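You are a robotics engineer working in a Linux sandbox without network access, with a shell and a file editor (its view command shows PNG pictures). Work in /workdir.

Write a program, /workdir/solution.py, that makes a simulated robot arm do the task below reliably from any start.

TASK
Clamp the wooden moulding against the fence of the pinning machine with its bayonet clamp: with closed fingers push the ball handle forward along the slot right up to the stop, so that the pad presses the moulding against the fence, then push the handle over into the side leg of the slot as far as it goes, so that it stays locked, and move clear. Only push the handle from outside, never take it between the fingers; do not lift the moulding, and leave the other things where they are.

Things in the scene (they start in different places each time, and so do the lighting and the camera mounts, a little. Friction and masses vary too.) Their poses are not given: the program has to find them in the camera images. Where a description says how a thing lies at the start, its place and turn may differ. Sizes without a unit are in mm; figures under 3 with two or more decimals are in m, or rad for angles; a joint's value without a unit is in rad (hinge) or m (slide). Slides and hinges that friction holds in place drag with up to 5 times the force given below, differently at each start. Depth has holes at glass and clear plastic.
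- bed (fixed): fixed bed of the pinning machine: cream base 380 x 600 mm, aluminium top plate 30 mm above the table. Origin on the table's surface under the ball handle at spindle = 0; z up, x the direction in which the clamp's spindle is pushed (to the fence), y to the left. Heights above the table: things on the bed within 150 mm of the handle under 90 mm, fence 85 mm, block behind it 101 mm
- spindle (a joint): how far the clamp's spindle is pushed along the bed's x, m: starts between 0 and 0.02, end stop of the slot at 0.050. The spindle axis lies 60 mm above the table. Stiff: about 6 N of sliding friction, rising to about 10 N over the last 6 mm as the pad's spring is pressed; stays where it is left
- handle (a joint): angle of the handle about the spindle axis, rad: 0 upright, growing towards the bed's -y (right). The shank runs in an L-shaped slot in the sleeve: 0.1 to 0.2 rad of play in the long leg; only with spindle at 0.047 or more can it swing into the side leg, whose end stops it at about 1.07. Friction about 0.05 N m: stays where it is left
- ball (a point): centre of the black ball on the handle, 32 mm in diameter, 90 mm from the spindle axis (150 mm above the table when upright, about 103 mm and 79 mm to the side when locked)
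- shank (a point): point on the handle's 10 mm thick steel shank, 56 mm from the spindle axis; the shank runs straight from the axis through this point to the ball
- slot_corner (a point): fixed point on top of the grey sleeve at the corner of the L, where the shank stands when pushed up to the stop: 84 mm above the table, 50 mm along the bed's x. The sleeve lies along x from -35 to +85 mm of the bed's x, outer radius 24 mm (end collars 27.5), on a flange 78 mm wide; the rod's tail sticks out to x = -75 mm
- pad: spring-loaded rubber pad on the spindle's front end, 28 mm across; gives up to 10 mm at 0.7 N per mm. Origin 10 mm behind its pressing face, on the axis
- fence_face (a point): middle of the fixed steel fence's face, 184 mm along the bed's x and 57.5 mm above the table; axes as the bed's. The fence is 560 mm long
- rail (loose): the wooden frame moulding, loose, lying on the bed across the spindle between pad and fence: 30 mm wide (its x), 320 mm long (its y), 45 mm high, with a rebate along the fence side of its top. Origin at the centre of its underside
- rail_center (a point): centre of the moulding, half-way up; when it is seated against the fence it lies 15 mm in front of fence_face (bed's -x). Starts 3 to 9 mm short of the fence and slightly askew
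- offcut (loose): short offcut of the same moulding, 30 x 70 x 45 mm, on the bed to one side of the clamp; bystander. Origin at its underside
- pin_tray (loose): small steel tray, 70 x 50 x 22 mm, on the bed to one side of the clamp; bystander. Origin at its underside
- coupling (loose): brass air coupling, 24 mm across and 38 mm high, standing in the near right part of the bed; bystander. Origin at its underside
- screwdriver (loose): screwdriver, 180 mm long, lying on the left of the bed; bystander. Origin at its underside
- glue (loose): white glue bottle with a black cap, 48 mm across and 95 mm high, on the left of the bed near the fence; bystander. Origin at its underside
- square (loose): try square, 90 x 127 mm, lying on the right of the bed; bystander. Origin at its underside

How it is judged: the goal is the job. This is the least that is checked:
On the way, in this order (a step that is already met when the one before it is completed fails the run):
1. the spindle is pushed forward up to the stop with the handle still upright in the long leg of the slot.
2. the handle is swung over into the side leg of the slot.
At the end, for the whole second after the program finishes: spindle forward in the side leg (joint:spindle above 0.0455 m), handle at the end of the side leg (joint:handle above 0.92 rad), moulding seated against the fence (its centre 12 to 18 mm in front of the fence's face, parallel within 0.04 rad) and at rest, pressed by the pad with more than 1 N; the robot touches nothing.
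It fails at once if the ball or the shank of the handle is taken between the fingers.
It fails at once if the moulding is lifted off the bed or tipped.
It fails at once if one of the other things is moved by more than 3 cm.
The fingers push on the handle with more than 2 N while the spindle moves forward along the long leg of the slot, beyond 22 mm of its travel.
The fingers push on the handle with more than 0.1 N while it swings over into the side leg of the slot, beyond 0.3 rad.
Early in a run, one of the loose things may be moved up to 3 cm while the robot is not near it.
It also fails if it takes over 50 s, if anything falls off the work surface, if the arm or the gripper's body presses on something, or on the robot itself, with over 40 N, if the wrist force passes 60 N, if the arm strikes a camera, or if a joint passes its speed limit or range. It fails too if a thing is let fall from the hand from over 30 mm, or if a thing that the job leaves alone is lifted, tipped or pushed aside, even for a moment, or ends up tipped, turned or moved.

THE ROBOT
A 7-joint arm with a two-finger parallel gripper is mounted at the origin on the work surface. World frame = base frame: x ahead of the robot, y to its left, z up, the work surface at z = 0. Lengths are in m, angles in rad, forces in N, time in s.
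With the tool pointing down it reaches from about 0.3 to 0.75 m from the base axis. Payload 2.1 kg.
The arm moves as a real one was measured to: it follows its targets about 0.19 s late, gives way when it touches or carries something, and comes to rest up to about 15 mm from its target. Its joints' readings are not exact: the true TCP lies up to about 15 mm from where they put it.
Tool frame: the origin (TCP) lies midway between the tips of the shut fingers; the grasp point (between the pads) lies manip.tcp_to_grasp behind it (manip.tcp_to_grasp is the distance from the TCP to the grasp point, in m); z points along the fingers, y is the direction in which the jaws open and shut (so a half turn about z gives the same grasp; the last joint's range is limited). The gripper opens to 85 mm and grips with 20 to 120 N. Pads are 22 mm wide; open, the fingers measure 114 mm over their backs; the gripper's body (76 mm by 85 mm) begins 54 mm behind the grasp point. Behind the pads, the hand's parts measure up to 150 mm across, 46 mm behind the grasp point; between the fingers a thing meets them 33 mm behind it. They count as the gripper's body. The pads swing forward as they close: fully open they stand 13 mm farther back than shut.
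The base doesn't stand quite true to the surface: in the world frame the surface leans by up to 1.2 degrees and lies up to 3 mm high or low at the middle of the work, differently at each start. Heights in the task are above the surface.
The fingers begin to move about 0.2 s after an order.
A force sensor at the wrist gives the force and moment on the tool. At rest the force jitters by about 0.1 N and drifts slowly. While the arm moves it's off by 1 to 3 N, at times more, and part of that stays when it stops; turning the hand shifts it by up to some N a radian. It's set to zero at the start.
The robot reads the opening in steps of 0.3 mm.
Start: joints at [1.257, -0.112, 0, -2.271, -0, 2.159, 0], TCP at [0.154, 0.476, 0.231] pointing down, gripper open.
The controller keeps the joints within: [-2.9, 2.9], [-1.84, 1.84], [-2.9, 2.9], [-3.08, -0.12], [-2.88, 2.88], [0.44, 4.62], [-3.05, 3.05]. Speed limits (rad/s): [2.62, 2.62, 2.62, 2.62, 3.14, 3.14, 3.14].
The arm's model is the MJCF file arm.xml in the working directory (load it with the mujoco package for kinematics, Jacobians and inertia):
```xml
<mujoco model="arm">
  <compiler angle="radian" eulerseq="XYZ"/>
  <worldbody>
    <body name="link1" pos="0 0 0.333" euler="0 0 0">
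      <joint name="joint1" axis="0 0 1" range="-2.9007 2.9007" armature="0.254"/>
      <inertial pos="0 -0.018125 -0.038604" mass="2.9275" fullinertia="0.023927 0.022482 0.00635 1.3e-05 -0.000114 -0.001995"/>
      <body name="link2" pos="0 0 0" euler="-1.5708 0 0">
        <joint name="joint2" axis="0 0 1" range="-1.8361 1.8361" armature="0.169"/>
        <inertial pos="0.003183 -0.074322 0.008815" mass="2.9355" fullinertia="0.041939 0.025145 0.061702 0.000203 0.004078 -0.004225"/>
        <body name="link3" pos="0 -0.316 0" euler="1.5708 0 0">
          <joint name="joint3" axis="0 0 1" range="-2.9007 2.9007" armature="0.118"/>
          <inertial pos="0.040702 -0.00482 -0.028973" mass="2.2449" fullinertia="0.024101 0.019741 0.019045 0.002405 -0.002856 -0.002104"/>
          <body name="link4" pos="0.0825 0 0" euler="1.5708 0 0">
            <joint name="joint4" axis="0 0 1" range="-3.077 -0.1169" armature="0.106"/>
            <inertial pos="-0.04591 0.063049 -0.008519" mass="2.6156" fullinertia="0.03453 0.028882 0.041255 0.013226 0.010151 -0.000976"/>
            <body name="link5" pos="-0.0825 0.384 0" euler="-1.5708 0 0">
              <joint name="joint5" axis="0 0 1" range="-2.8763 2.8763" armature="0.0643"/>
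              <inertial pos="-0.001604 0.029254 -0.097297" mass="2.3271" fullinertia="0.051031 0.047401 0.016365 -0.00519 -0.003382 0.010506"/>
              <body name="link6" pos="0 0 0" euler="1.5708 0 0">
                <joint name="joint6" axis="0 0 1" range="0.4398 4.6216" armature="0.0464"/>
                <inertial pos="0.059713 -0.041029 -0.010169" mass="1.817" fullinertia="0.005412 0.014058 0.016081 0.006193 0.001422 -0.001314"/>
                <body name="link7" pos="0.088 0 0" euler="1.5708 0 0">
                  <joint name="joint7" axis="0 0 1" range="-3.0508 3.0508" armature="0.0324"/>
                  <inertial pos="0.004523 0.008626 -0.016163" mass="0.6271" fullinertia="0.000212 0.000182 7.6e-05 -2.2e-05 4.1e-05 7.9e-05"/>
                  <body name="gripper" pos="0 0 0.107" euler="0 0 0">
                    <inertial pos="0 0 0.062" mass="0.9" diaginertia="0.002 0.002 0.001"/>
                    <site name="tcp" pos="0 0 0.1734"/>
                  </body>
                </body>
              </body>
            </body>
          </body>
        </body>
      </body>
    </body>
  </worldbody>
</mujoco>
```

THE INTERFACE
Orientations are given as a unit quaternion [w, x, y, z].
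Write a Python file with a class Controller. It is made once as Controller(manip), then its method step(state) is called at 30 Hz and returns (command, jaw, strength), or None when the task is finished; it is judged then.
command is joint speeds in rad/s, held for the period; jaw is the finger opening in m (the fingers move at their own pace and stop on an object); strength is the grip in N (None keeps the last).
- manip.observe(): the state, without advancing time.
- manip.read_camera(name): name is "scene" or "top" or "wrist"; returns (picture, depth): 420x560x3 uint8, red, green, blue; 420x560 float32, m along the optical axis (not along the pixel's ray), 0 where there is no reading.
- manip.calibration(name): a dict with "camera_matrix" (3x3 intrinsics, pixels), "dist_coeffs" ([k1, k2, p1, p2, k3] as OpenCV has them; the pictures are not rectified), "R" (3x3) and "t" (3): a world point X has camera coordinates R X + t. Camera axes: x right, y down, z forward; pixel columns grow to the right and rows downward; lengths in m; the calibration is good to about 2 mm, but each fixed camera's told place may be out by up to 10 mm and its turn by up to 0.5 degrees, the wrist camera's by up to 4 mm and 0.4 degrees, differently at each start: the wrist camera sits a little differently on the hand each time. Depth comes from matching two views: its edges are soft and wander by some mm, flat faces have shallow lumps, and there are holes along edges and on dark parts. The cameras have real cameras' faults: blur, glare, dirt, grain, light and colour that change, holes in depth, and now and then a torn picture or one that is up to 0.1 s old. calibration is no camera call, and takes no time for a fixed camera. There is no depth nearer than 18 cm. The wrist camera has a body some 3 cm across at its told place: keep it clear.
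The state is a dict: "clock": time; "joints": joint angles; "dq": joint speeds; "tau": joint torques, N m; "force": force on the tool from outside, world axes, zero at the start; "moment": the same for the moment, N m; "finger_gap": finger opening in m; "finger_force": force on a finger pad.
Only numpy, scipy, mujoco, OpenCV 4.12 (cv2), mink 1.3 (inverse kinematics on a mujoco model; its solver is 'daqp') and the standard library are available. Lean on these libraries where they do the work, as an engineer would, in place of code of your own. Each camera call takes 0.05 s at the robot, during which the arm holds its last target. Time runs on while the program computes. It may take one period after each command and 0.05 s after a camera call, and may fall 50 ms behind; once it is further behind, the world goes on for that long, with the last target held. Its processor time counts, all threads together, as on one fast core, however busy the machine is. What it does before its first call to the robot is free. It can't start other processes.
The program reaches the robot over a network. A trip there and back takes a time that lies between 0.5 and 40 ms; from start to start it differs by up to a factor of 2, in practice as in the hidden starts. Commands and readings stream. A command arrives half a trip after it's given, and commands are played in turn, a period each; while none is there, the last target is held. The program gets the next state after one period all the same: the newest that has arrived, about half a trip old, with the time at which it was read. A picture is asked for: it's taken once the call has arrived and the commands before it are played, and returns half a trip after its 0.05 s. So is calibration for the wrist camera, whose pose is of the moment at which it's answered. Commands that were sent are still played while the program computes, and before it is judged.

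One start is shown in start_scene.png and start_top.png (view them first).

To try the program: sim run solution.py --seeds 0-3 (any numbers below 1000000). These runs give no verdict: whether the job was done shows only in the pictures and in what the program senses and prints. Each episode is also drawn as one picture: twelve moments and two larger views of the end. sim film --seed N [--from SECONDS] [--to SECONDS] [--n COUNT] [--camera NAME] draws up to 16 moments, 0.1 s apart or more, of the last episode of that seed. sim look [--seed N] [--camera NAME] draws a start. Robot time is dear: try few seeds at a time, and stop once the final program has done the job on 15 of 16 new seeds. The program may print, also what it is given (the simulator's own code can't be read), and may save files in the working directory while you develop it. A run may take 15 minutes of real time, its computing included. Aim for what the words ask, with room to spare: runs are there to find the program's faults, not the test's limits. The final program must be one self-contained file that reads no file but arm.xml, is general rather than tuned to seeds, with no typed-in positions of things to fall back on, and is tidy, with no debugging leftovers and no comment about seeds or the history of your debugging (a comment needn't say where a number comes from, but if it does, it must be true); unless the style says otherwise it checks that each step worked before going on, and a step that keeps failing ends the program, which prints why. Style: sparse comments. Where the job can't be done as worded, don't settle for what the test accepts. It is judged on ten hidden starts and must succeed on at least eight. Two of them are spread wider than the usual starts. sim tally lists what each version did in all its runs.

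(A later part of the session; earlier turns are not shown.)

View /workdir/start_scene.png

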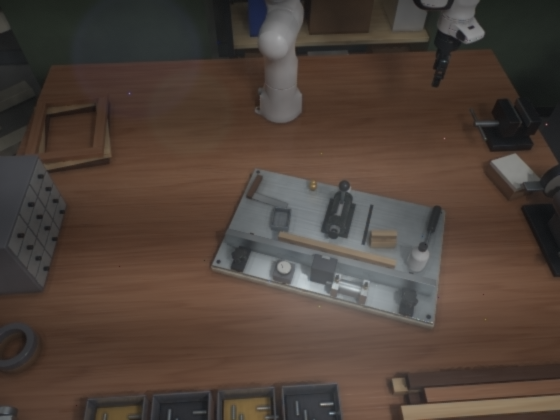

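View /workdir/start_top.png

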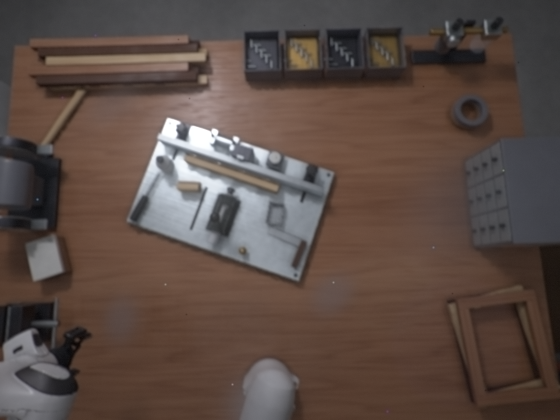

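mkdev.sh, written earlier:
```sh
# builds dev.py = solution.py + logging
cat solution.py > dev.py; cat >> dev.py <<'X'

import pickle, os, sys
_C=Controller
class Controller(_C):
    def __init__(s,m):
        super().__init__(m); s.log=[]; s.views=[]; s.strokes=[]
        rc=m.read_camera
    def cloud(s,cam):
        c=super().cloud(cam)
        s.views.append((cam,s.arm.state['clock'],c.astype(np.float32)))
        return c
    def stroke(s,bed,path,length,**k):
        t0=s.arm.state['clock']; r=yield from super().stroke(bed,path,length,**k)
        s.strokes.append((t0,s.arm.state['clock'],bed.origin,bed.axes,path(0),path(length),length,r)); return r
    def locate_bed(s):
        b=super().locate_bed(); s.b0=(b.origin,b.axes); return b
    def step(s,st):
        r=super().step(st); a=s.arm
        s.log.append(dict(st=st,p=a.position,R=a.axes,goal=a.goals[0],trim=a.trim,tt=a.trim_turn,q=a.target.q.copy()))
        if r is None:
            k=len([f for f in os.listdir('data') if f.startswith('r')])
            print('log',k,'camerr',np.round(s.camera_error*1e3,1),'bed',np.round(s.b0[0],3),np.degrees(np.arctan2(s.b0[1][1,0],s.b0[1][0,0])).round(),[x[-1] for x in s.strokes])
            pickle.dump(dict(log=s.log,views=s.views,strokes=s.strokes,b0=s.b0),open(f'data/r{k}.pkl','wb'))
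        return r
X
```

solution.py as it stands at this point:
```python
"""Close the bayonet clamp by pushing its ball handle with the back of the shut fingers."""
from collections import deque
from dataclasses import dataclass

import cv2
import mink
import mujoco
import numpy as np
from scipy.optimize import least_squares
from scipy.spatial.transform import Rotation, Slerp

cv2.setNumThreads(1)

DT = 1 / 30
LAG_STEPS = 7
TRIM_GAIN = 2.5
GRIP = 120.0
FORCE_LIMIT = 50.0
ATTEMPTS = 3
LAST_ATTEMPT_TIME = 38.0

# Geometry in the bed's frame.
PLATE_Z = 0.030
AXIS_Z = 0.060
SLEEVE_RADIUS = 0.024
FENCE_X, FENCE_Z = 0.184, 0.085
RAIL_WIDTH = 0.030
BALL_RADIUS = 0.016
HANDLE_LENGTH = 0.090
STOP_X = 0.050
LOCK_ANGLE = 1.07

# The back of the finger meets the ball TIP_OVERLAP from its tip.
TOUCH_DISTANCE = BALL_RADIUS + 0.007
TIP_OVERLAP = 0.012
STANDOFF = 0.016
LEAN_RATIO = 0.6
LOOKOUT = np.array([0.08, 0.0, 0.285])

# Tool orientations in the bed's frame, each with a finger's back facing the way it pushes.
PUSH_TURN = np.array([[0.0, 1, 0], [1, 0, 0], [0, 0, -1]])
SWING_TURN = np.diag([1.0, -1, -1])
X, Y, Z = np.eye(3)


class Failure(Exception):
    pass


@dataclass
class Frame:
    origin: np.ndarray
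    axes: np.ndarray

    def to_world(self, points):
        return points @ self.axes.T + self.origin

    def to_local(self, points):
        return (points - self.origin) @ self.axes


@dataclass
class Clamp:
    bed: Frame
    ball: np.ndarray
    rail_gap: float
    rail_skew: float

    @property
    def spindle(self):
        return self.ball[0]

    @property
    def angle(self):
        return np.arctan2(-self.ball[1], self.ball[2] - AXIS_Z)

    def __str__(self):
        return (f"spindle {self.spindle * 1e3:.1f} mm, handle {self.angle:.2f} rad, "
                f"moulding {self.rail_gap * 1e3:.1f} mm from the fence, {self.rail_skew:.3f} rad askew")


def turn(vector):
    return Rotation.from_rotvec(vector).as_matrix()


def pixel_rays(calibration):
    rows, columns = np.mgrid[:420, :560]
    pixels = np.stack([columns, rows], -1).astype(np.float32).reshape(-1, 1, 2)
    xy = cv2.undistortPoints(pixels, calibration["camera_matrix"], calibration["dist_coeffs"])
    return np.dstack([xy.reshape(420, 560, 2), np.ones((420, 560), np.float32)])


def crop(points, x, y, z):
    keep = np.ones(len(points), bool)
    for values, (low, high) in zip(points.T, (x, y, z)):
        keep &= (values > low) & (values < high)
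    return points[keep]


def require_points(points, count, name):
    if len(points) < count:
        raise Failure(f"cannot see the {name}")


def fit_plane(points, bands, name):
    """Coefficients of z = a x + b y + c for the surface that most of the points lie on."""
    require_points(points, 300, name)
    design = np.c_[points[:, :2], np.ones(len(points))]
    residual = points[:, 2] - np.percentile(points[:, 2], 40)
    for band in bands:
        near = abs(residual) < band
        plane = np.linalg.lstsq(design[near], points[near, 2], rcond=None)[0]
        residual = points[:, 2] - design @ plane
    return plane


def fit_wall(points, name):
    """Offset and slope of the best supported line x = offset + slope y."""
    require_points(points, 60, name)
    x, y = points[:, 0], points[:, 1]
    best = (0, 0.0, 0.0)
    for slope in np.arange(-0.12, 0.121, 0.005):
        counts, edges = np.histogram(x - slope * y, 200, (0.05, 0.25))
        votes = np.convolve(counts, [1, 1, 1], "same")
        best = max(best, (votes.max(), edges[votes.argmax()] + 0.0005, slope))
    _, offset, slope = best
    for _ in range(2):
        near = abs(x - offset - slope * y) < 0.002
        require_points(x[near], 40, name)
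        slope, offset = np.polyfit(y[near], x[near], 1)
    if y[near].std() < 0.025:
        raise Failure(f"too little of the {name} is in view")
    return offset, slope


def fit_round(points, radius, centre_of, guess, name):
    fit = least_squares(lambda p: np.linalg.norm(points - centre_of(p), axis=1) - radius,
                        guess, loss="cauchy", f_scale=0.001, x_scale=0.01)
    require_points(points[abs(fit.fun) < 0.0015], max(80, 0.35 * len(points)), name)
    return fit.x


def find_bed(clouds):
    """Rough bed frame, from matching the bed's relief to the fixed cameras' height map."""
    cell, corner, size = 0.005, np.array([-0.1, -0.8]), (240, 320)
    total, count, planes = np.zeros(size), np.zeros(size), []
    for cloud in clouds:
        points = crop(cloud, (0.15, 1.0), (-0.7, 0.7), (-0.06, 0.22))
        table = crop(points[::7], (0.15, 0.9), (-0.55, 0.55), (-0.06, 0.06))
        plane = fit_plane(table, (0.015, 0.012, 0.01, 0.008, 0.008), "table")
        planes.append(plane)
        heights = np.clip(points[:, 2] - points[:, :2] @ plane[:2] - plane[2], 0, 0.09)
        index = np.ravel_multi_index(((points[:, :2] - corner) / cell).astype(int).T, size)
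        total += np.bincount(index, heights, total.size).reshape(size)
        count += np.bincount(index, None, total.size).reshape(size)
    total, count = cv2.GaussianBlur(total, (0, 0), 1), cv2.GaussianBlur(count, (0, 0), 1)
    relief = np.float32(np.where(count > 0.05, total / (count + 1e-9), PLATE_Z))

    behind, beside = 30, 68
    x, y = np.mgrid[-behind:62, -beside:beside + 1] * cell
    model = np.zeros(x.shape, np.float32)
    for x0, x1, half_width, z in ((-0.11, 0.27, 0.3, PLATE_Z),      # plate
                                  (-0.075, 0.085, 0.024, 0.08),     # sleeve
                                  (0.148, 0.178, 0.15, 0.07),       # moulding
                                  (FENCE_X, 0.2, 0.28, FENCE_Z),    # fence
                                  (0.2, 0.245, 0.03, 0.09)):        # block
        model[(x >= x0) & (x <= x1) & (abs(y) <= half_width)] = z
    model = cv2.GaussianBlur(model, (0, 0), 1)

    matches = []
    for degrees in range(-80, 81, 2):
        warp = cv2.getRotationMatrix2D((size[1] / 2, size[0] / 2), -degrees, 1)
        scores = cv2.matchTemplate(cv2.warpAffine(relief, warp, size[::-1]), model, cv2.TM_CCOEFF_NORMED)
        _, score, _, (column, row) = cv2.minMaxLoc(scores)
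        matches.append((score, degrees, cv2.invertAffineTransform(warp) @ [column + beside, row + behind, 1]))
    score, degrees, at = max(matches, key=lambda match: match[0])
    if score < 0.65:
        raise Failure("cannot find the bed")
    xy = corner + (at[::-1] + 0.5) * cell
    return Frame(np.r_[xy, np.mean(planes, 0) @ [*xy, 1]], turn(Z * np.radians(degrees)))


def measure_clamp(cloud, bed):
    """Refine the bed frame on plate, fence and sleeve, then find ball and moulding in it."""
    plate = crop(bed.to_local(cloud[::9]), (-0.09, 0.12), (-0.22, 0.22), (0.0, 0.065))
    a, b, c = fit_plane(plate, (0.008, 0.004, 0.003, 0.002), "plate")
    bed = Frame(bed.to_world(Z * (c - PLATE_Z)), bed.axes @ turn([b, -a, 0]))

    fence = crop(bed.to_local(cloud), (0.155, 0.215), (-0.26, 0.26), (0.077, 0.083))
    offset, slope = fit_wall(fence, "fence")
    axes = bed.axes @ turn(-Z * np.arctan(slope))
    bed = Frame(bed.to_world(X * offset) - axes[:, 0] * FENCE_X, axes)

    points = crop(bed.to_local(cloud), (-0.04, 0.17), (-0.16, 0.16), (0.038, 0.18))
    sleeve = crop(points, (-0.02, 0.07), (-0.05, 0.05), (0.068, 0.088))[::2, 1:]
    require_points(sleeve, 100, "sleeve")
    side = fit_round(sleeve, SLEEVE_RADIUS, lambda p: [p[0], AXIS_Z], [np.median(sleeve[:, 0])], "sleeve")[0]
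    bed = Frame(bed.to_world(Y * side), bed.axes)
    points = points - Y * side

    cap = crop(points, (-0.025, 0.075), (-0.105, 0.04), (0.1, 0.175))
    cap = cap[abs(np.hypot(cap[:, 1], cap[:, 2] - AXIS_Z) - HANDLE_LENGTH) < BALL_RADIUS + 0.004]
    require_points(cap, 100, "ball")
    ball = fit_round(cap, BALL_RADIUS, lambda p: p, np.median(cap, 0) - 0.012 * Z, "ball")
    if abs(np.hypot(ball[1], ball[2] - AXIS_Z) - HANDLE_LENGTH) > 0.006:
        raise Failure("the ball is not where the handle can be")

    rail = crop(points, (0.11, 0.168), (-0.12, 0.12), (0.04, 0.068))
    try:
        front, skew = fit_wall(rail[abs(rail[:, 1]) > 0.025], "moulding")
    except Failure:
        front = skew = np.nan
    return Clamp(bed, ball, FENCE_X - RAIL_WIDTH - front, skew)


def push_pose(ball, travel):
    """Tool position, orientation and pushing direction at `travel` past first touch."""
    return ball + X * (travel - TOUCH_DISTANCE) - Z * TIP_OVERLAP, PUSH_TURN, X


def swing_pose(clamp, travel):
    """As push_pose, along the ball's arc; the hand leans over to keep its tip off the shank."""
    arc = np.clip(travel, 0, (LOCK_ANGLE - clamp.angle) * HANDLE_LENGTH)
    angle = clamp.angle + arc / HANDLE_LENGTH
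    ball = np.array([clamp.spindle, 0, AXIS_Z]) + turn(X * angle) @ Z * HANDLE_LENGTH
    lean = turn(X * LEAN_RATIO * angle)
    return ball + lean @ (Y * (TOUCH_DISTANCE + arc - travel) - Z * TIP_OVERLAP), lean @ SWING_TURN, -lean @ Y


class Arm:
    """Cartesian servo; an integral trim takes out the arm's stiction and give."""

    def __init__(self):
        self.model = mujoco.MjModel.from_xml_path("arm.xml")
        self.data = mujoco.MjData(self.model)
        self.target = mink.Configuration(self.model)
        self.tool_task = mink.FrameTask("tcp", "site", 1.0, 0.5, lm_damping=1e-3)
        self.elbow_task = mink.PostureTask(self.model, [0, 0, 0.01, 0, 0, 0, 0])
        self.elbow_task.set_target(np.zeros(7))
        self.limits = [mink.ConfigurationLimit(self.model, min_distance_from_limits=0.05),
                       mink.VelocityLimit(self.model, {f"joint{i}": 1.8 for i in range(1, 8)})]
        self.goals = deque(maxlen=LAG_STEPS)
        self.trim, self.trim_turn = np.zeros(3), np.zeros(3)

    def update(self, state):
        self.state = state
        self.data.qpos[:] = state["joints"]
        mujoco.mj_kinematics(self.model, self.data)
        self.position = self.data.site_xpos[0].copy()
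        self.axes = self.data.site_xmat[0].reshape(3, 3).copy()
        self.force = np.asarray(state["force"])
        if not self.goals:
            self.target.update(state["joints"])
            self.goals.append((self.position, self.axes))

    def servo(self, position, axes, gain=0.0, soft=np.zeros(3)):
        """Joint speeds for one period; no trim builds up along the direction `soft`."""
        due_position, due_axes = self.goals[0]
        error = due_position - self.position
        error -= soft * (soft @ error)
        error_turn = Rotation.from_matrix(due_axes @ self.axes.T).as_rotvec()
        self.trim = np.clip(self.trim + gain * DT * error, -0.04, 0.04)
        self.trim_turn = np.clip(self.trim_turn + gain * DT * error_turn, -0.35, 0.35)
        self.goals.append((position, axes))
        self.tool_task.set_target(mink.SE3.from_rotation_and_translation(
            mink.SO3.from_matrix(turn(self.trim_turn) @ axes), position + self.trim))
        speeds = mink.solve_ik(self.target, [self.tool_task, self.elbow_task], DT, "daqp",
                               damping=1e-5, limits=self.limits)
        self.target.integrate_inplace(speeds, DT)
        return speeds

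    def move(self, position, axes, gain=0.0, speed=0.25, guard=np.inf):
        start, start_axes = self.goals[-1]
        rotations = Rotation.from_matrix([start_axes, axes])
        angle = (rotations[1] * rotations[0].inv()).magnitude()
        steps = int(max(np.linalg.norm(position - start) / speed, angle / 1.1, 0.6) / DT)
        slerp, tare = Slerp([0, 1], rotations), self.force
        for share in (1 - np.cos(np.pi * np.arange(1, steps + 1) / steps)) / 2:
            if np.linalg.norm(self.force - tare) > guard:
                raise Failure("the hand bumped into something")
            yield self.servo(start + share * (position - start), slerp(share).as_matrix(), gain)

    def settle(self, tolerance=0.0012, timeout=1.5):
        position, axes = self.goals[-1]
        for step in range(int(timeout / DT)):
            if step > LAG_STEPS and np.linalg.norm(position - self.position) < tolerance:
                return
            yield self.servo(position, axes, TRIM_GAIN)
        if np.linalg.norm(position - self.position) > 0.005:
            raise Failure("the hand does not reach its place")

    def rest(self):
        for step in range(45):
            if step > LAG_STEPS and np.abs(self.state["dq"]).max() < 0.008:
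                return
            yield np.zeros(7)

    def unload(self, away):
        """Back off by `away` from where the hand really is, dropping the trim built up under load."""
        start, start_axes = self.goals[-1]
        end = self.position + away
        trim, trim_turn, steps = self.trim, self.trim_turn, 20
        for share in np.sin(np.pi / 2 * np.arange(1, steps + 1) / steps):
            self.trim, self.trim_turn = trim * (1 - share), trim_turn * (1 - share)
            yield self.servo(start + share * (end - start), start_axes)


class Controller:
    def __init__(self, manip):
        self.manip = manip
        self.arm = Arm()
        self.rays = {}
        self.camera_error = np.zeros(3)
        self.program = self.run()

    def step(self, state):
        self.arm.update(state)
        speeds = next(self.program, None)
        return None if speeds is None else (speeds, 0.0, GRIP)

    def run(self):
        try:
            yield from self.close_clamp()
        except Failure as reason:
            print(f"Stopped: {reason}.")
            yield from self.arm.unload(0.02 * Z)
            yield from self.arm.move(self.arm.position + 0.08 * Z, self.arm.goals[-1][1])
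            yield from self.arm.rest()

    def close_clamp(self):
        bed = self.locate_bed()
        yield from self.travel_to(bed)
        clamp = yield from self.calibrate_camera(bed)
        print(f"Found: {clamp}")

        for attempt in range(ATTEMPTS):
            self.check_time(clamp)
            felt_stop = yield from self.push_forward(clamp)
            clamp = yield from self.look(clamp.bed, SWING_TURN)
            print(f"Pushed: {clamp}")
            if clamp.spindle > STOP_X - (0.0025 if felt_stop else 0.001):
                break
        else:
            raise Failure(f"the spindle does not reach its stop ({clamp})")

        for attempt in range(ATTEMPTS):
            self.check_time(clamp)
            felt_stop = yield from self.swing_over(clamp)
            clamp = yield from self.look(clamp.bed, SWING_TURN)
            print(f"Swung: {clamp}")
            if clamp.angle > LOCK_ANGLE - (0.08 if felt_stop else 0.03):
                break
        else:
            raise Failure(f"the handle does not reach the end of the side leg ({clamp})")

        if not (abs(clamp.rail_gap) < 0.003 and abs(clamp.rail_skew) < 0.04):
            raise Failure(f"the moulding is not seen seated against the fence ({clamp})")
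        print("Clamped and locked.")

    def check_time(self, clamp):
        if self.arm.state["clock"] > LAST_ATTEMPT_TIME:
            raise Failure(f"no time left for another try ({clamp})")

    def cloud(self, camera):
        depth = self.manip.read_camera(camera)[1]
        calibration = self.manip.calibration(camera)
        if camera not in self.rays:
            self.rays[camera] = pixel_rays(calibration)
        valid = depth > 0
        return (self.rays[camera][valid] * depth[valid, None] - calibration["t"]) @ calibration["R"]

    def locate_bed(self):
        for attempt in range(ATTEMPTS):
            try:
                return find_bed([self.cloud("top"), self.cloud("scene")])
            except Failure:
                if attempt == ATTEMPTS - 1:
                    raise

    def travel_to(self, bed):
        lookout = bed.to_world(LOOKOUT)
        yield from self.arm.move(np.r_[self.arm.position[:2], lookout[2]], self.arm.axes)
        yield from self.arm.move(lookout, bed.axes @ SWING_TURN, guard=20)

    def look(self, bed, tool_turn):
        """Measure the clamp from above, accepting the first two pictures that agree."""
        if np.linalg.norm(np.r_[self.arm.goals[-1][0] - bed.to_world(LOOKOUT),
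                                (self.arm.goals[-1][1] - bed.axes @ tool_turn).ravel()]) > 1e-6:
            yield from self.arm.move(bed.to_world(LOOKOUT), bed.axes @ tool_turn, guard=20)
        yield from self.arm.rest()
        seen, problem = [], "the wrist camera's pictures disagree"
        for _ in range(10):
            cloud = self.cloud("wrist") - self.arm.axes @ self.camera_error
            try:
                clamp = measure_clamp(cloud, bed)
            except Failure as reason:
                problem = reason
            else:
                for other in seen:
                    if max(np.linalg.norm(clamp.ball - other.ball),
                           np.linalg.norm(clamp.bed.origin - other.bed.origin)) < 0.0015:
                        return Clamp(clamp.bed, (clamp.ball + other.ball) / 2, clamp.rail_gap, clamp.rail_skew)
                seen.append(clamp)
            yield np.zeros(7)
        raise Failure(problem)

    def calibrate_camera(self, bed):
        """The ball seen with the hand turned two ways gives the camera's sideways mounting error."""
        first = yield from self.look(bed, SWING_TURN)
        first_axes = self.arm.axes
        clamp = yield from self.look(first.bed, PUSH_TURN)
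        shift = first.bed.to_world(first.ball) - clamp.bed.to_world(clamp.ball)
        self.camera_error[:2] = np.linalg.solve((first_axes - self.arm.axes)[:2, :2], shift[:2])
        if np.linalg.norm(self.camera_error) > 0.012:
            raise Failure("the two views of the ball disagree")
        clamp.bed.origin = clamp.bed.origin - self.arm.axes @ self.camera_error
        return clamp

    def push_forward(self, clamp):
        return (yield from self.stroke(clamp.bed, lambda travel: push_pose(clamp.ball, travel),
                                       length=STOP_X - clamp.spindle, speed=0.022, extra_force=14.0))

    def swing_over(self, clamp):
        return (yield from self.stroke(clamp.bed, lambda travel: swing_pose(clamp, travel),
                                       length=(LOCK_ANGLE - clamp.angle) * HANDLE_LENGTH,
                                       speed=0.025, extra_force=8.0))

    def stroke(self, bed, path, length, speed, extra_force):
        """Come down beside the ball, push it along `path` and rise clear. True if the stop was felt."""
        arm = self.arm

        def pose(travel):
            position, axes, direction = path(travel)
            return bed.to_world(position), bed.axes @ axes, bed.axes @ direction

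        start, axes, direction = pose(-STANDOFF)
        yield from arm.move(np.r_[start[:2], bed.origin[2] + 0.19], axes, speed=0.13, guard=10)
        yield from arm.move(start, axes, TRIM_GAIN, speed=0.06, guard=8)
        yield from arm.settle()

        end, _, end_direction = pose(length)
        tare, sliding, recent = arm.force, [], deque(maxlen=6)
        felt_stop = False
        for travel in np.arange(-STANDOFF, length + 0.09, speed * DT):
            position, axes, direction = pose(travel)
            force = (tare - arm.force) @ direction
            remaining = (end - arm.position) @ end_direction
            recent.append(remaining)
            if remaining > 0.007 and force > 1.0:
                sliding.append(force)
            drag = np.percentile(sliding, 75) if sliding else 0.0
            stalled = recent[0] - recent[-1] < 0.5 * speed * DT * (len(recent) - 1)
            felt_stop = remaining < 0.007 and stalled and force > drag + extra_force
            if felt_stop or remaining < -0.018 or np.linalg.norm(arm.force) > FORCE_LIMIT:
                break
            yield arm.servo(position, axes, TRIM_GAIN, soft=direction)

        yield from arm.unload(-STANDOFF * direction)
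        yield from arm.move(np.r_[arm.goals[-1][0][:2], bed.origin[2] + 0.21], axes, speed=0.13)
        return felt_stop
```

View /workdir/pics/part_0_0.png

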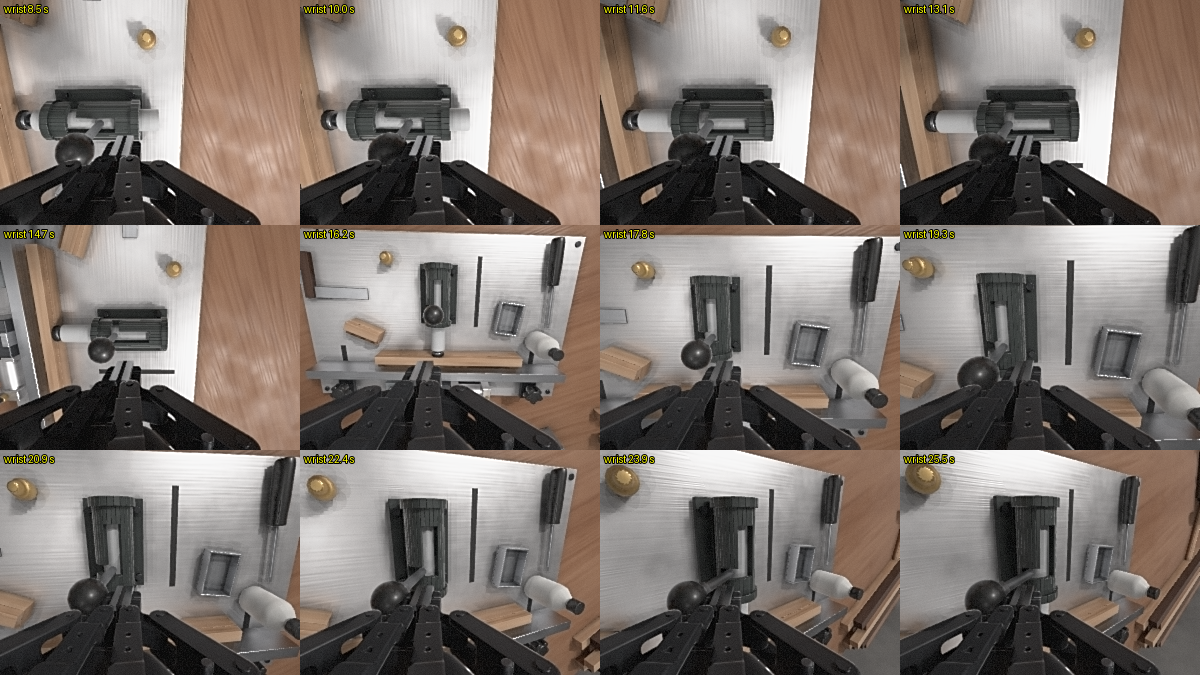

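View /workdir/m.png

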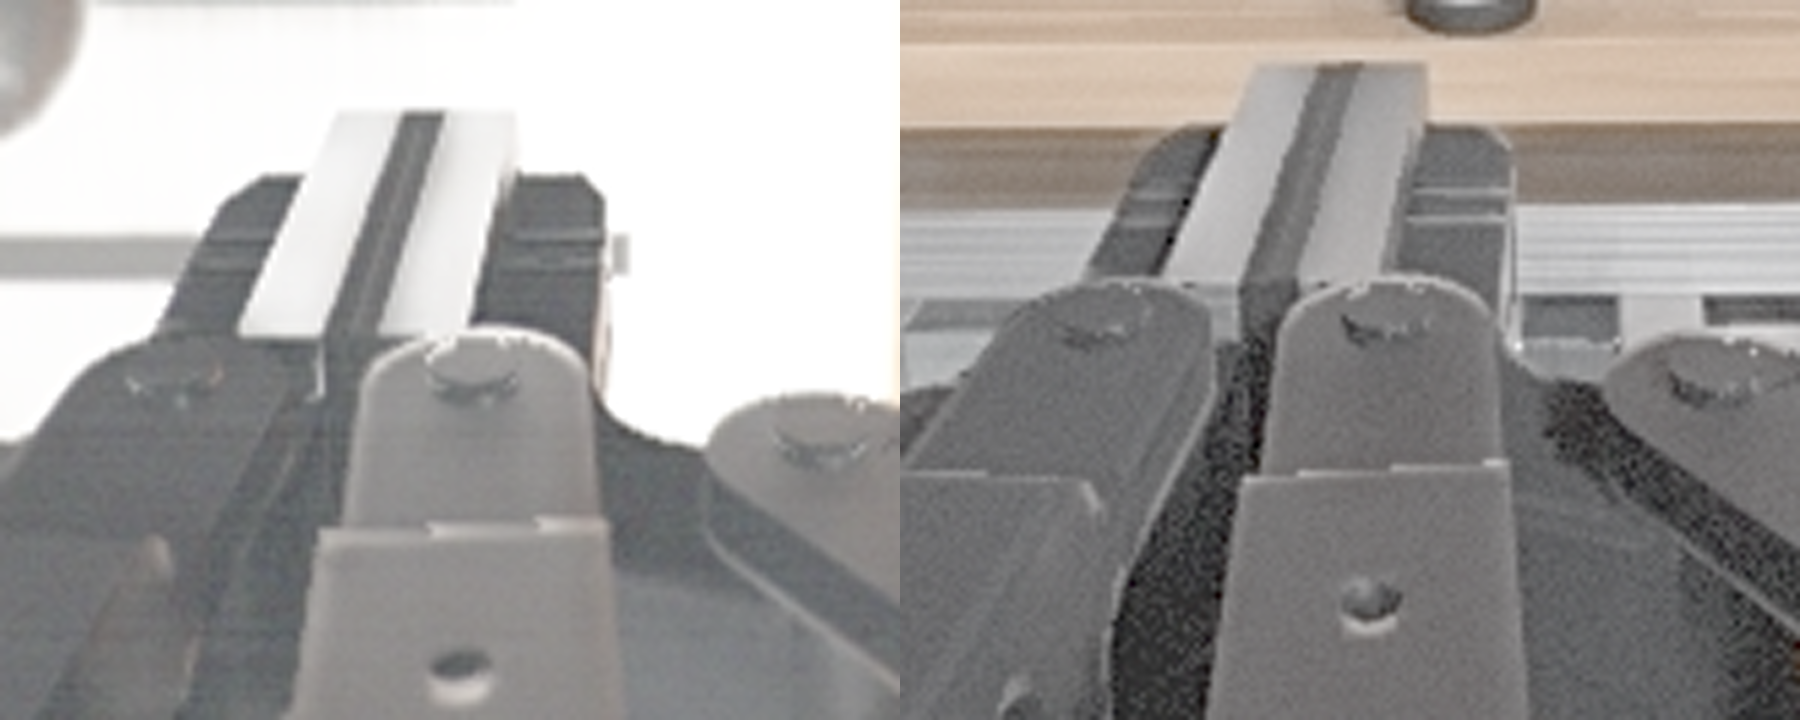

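```bash
cd /workdir; python - <<'E'
s=open('solution.py').read()
def R(a,b):
    global s
    assert s.count(a)==1,(a,s.count(a)); s=s.replace(a,b)
R("TOUCH_DISTANCE = BALL_RADIUS + 0.007","TOUCH_DISTANCE = BALL_RADIUS + 0.013")
R("# The back of the finger meets the ball TIP_OVERLAP from its tip.","# While pushing, the TCP is TOUCH_DISTANCE behind the ball's centre and TIP_OVERLAP below it.")
R("TRIM_GAIN = 2.5\n","TRIM_P, TRIM_I = 0.4, 3.5\nMAX_LEAD = 0.13\n")
R("LAST_ATTEMPT_TIME = 38.0","LAST_ATTEMPT_TIME = 37.0")
R("length + 0.09","length + MAX_LEAD")
R("an integral trim","a PI trim")
R("""        self.trim, self.trim_turn = np.zeros(3), np.zeros(3)
""","""        self.trim, self.error = np.zeros(6), np.zeros(6)
""")
a=s.index("    def servo(");b=s.index("        speeds = mink.solve_ik")
s=s[:a]+'''    def servo(self, position, axes, precise=False, soft=np.zeros(3)):
        """Joint speeds for one period. The trim adapts only if `precise`, and never along `soft`."""
        due_position, due_axes = self.goals[0]
        error = np.r_[due_position - self.position, Rotation.from_matrix(due_axes @ self.axes.T).as_rotvec()]
        error[:3] -= soft * (soft @ error[:3])
        if precise:
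            self.trim = np.clip(self.trim + TRIM_P * (error - self.error) + TRIM_I * DT * error,
                                -TRIM_LIMIT, TRIM_LIMIT)
        self.error = error
        self.goals.append((position, axes))
        self.tool_task.set_target(mink.SE3.from_rotation_and_translation(
            mink.SO3.from_matrix(turn(self.trim[3:]) @ axes), position + self.trim[:3]))
'''+s[b:]
R("MAX_LEAD = 0.13\n","TRIM_LIMIT = np.repeat([0.04, 0.35], 3)\nMAX_LEAD = 0.13\n")
R("axes, gain=0.0, speed","axes, precise=False, speed")
R("as_matrix(), gain)","as_matrix(), precise)")
R("self.servo(position, axes, TRIM_GAIN)","self.servo(position, axes, precise=True)")
R("start, axes, TRIM_GAIN,","start, axes, precise=True,")
R("axes, TRIM_GAIN, soft","axes, precise=True, soft")
R("trim, trim_turn, steps = self.trim, self.trim_turn, 20","trim, steps = self.trim, 20")
R("self.trim, self.trim_turn = trim * (1 - share), trim_turn * (1 - share)","self.trim = trim * (1 - share)")
R("""    fence = crop(bed.to_local(cloud), (0.155, 0.215), (-0.26, 0.26), (0.077, 0.083))
    offset, slope = fit_wall(fence, "fence")
""","""    fence = crop(bed.to_local(cloud), (0.14, 0.24), (-0.26, 0.26), (0.077, 0.088))
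    offset, slope = fit_wall(fence[fence[:, 2] < 0.083], "fence")
    top = fence[fence[:, 2] >= 0.083]
    require_points(top[abs(top[:, 0] - offset - slope * top[:, 1] - 0.008) < 0.005], 100, "top of the fence")
""")
R("""        if np.linalg.norm(np.r_[self.arm.goals[-1][0] - bed.to_world(LOOKOUT),
                                (self.arm.goals[-1][1] - bed.axes @ tool_turn).ravel()]) > 1e-6:
            yield from self.arm.move(bed.to_world(LOOKOUT), bed.axes @ tool_turn, guard=20)
""","""        yield from self.arm.move(bed.to_world(LOOKOUT), bed.axes @ tool_turn, guard=20)
""")
R("""    def travel_to(self, bed):
        lookout = bed.to_world(LOOKOUT)
        yield from self.arm.move(np.r_[self.arm.position[:2], lookout[2]], self.arm.axes)
        yield from self.arm.move(lookout, bed.axes @ SWING_TURN, guard=20)

""","")
R("        yield from self.travel_to(bed)\n","        yield from self.arm.move(np.r_[self.arm.position[:2], LOOKOUT[2]], self.arm.axes)\n")
open('solution.py','w').write(s)
E
sed -i 's/trim=a.trim,tt=a.trim_turn/trim=a.trim[:3],tt=a.trim[3:]/' mkdev.sh
cat > summ.py <<'E'
import pickle,sys,numpy as np
from solution import *
np.set_printoptions(precision=1,suppress=True,linewidth=220,floatmode='fixed')
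for k in sys.argv[1:]:
    d=pickle.load(open(f'data/r{k}.pkl','rb'))
    out=f'r{k} T={d["log"][-1]["st"]["clock"]:.1f} views={sum(v[0]=="wrist" for v in d["views"])}'
    if d['strokes']: out+=f' coarse err {(d["strokes"][0][2]-d["b0"][0])@d["b0"][1]*1e3}'
    print(out)
    for t0,t1,o,B,p0,p1,L,r in d['strokes']:
        S=[l for l in d['log'] if t0<=l['st']['clock']<=t1]
        P=np.array([(l['p']-o)@B for l in S]);F=np.array([l['st']['force']@B for l in S]);E=np.array([(l['p']-l['goal'][0])@l['R'] for l in S])
        Ft=np.array([l['st']['force']@l['R'] for l in S]);M=np.array([l['st']['moment']@l['R'] for l in S])
        i0=np.argmax(P[:,2]<p0[0][2]+.003)+8; dF=F-F[i0]; ip=i0+np.argmax(np.linalg.norm(dF[i0:],axis=1))
        side=(M[ip,2]-M[i0,2])/(Ft[ip,1]-Ft[i0,1])
        rem=(p1[0]-P)@p1[2]; mid=[i for i in range(i0,ip) if .008<rem[i]<L*.6]
        print('   felt',r,'peakF',dF[ip],'drag %.1f'%(np.median(np.linalg.norm(dF[mid],axis=1)) if mid else 0),'rem %.1f'%(rem[ip]*1e3),'side err %.1f'%(abs(E[i0:ip,0]).max()*1e3),'along err %.1f'%(abs(E[i0:ip,2]).max()*1e3),'lead %.0f'%(abs(E[ip,1])*1e3),'contact offs %.1f'%(side*1e3),'gap %.1f'%(max(l['st']['finger_gap'] for l in S)*1e3),'minz %.0f'%(P[:,2].min()*1e3))
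E
sh mkdev.sh; sim run dev.py --seeds 1-4; python summ.py 0 1 2 3 4
```

```text
seed 1: ran (30.88 s, 0.24 s of it while the program computed)
  peaks (forces smoothed over 0.04 s; joint_speed as a share of its limit): {'wrist_N': 27.2, 'joint_speed': 0.54}
  printed:
    Found: spindle 14.2 mm, handle 0.01 rad, moulding 7.1 mm from the fence, 0.009 rad askew
    Pushed: spindle 49.0 mm, handle 0.03 rad, moulding -0.1 mm from the fence, 0.002 rad askew
    Swung: spindle 49.2 mm, handle 1.06 rad, moulding -0.0 mm from the fence, 0.001 rad askew
    Clamped and locked.
    log 2 camerr [2.3 2.6 0. ] bed [ 0.488  0.247 -0.005] 20.0 [np.True_, np.True_]
seed 2: ran (31.97 s, 0.24 s of it while the program computed)
  peaks (forces smoothed over 0.04 s; joint_speed as a share of its limit): {'wrist_N': 27.65, 'joint_speed': 0.64}
  printed:
    Found: spindle 17.3 mm, handle 0.02 rad, moulding 5.6 mm from the fence, 0.013 rad askew
    Pushed: spindle 50.2 mm, handle 0.01 rad, moulding 0.2 mm from the fence, -0.002 rad askew
    Swung: spindle 50.2 mm, handle 1.06 rad, moulding 0.3 mm from the fence, -0.005 rad askew
    Clamped and locked.
    log 4 camerr [ 2.8 -1.4  0. ] bed [0.55  0.034 0.004] -18.0 [np.True_, np.True_]
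seed 3: ran (31.54 s, 0.23 s of it while the program computed)
  peaks (forces smoothed over 0.04 s; joint_speed as a share of its limit): {'wrist_N': 27.01, 'joint_speed': 0.55}
  printed:
    Found: spindle 19.1 mm, handle -0.02 rad, moulding 8.8 mm from the fence, 0.011 rad askew
    Pushed: spindle 50.2 mm, handle -0.04 rad, moulding 0.2 mm from the fence, -0.001 rad askew
    Swung: spindle 50.4 mm, handle 1.07 rad, moulding -0.2 mm from the fence, -0.000 rad askew
    Clamped and locked.
    log 3 camerr [-0.5 -0.1  0. ] bed [ 0.483 -0.084 -0.002] 4.0 [np.True_, np.True_]
seed 4: ran (31.61 s, 0.26 s of it while the program computed)
  peaks (forces smoothed over 0.04 s; joint_speed as a share of its limit): {'wrist_N': 21.7, 'joint_speed': 0.56}
  printed:
    Found: spindle 12.0 mm, handle -0.02 rad, moulding 5.4 mm from the fence, 0.011 rad askew
    Pushed: spindle 49.7 mm, handle -0.02 rad, moulding 0.0 mm from the fence, 0.000 rad askew
    Swung: spindle 50.2 mm, handle 1.07 rad, moulding 0.2 mm from the fence, -0.003 rad askew
    Clamped and locked.
    log 1 camerr [-0.6  0.1  0. ] bed [ 0.564 -0.02   0.003] -20.0 [np.True_, np.True_]
seed 1 drawn, picture: /workdir/pics/film_9_1.png
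seed 2 drawn, picture: /workdir/pics/film_9_2.png
seed 3 drawn, picture: /workdir/pics/film_9_3.png
seed 4 drawn, picture: /workdir/pics/film_9_4.png
4 run
r0 T=27.7 views=8 coarse err [ 4.3 -5.9  2.8]
   felt True peakF [-22.7   1.3   8.4] drag 8.7 rem 4.9 side err 2.2 along err 2.1 lead 43 contact offs 1.3 gap 0.0 minz 131
   felt True peakF [-2.5  9.5  4.7] drag 2.2 rem 2.6 side err 5.5 along err 2.8 lead 29 contact offs -4.8 gap 0.0 minz 108
r1 T=30.2 views=8 coarse err [12.9 -2.0  3.6]
   felt True peakF [-22.1  -1.0   0.2] drag 7.7 rem -0.7 side err 1.6 along err 3.8 lead 54 contact offs 2.3 gap 0.0 minz 131
   felt True peakF [-5.4  6.8  9.6] drag 3.0 rem -0.8 side err 2.1 along err 2.9 lead 25 contact offs -7.0 gap 0.0 minz 110
r2 T=29.5 views=8 coarse err [  3.2 -14.4   9.9]
   felt True peakF [-27.1   1.4   2.0] drag 12.7 rem -0.2 side err 1.4 along err 4.1 lead 66 contact offs 2.2 gap 0.0 minz 133
   felt True peakF [-2.2  9.5  5.4] drag 1.6 rem -0.9 side err 4.0 along err 3.4 lead 33 contact offs -7.7 gap 0.0 minz 110
r3 T=30.1 views=8 coarse err [ 7.3 -1.5  6.8]
   felt True peakF [-27.1  -1.1   5.8] drag 12.7 rem -2.0 side err 1.0 along err 4.0 lead 65 contact offs 5.5 gap 0.0 minz 131
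   felt True peakF [-1.5  8.9  5.9] drag 3.0 rem -4.2 side err 3.5 along err 3.5 lead 26 contact offs -7.2 gap 0.0 minz 107
r4 T=30.6 views=8 coarse err [ 4.9 -6.3  3.4]
   felt True peakF [-27.8  -2.2   5.6] drag 12.9 rem -1.0 side err 1.9 along err 3.9 lead 68 contact offs 1.4 gap 0.0 minz 132
   felt True peakF [-4.4  9.9  4.7] drag 1.9 rem -2.1 side err 3.2 along err 3.2 lead 31 contact offs -5.9 gap 0.0 minz 108
```

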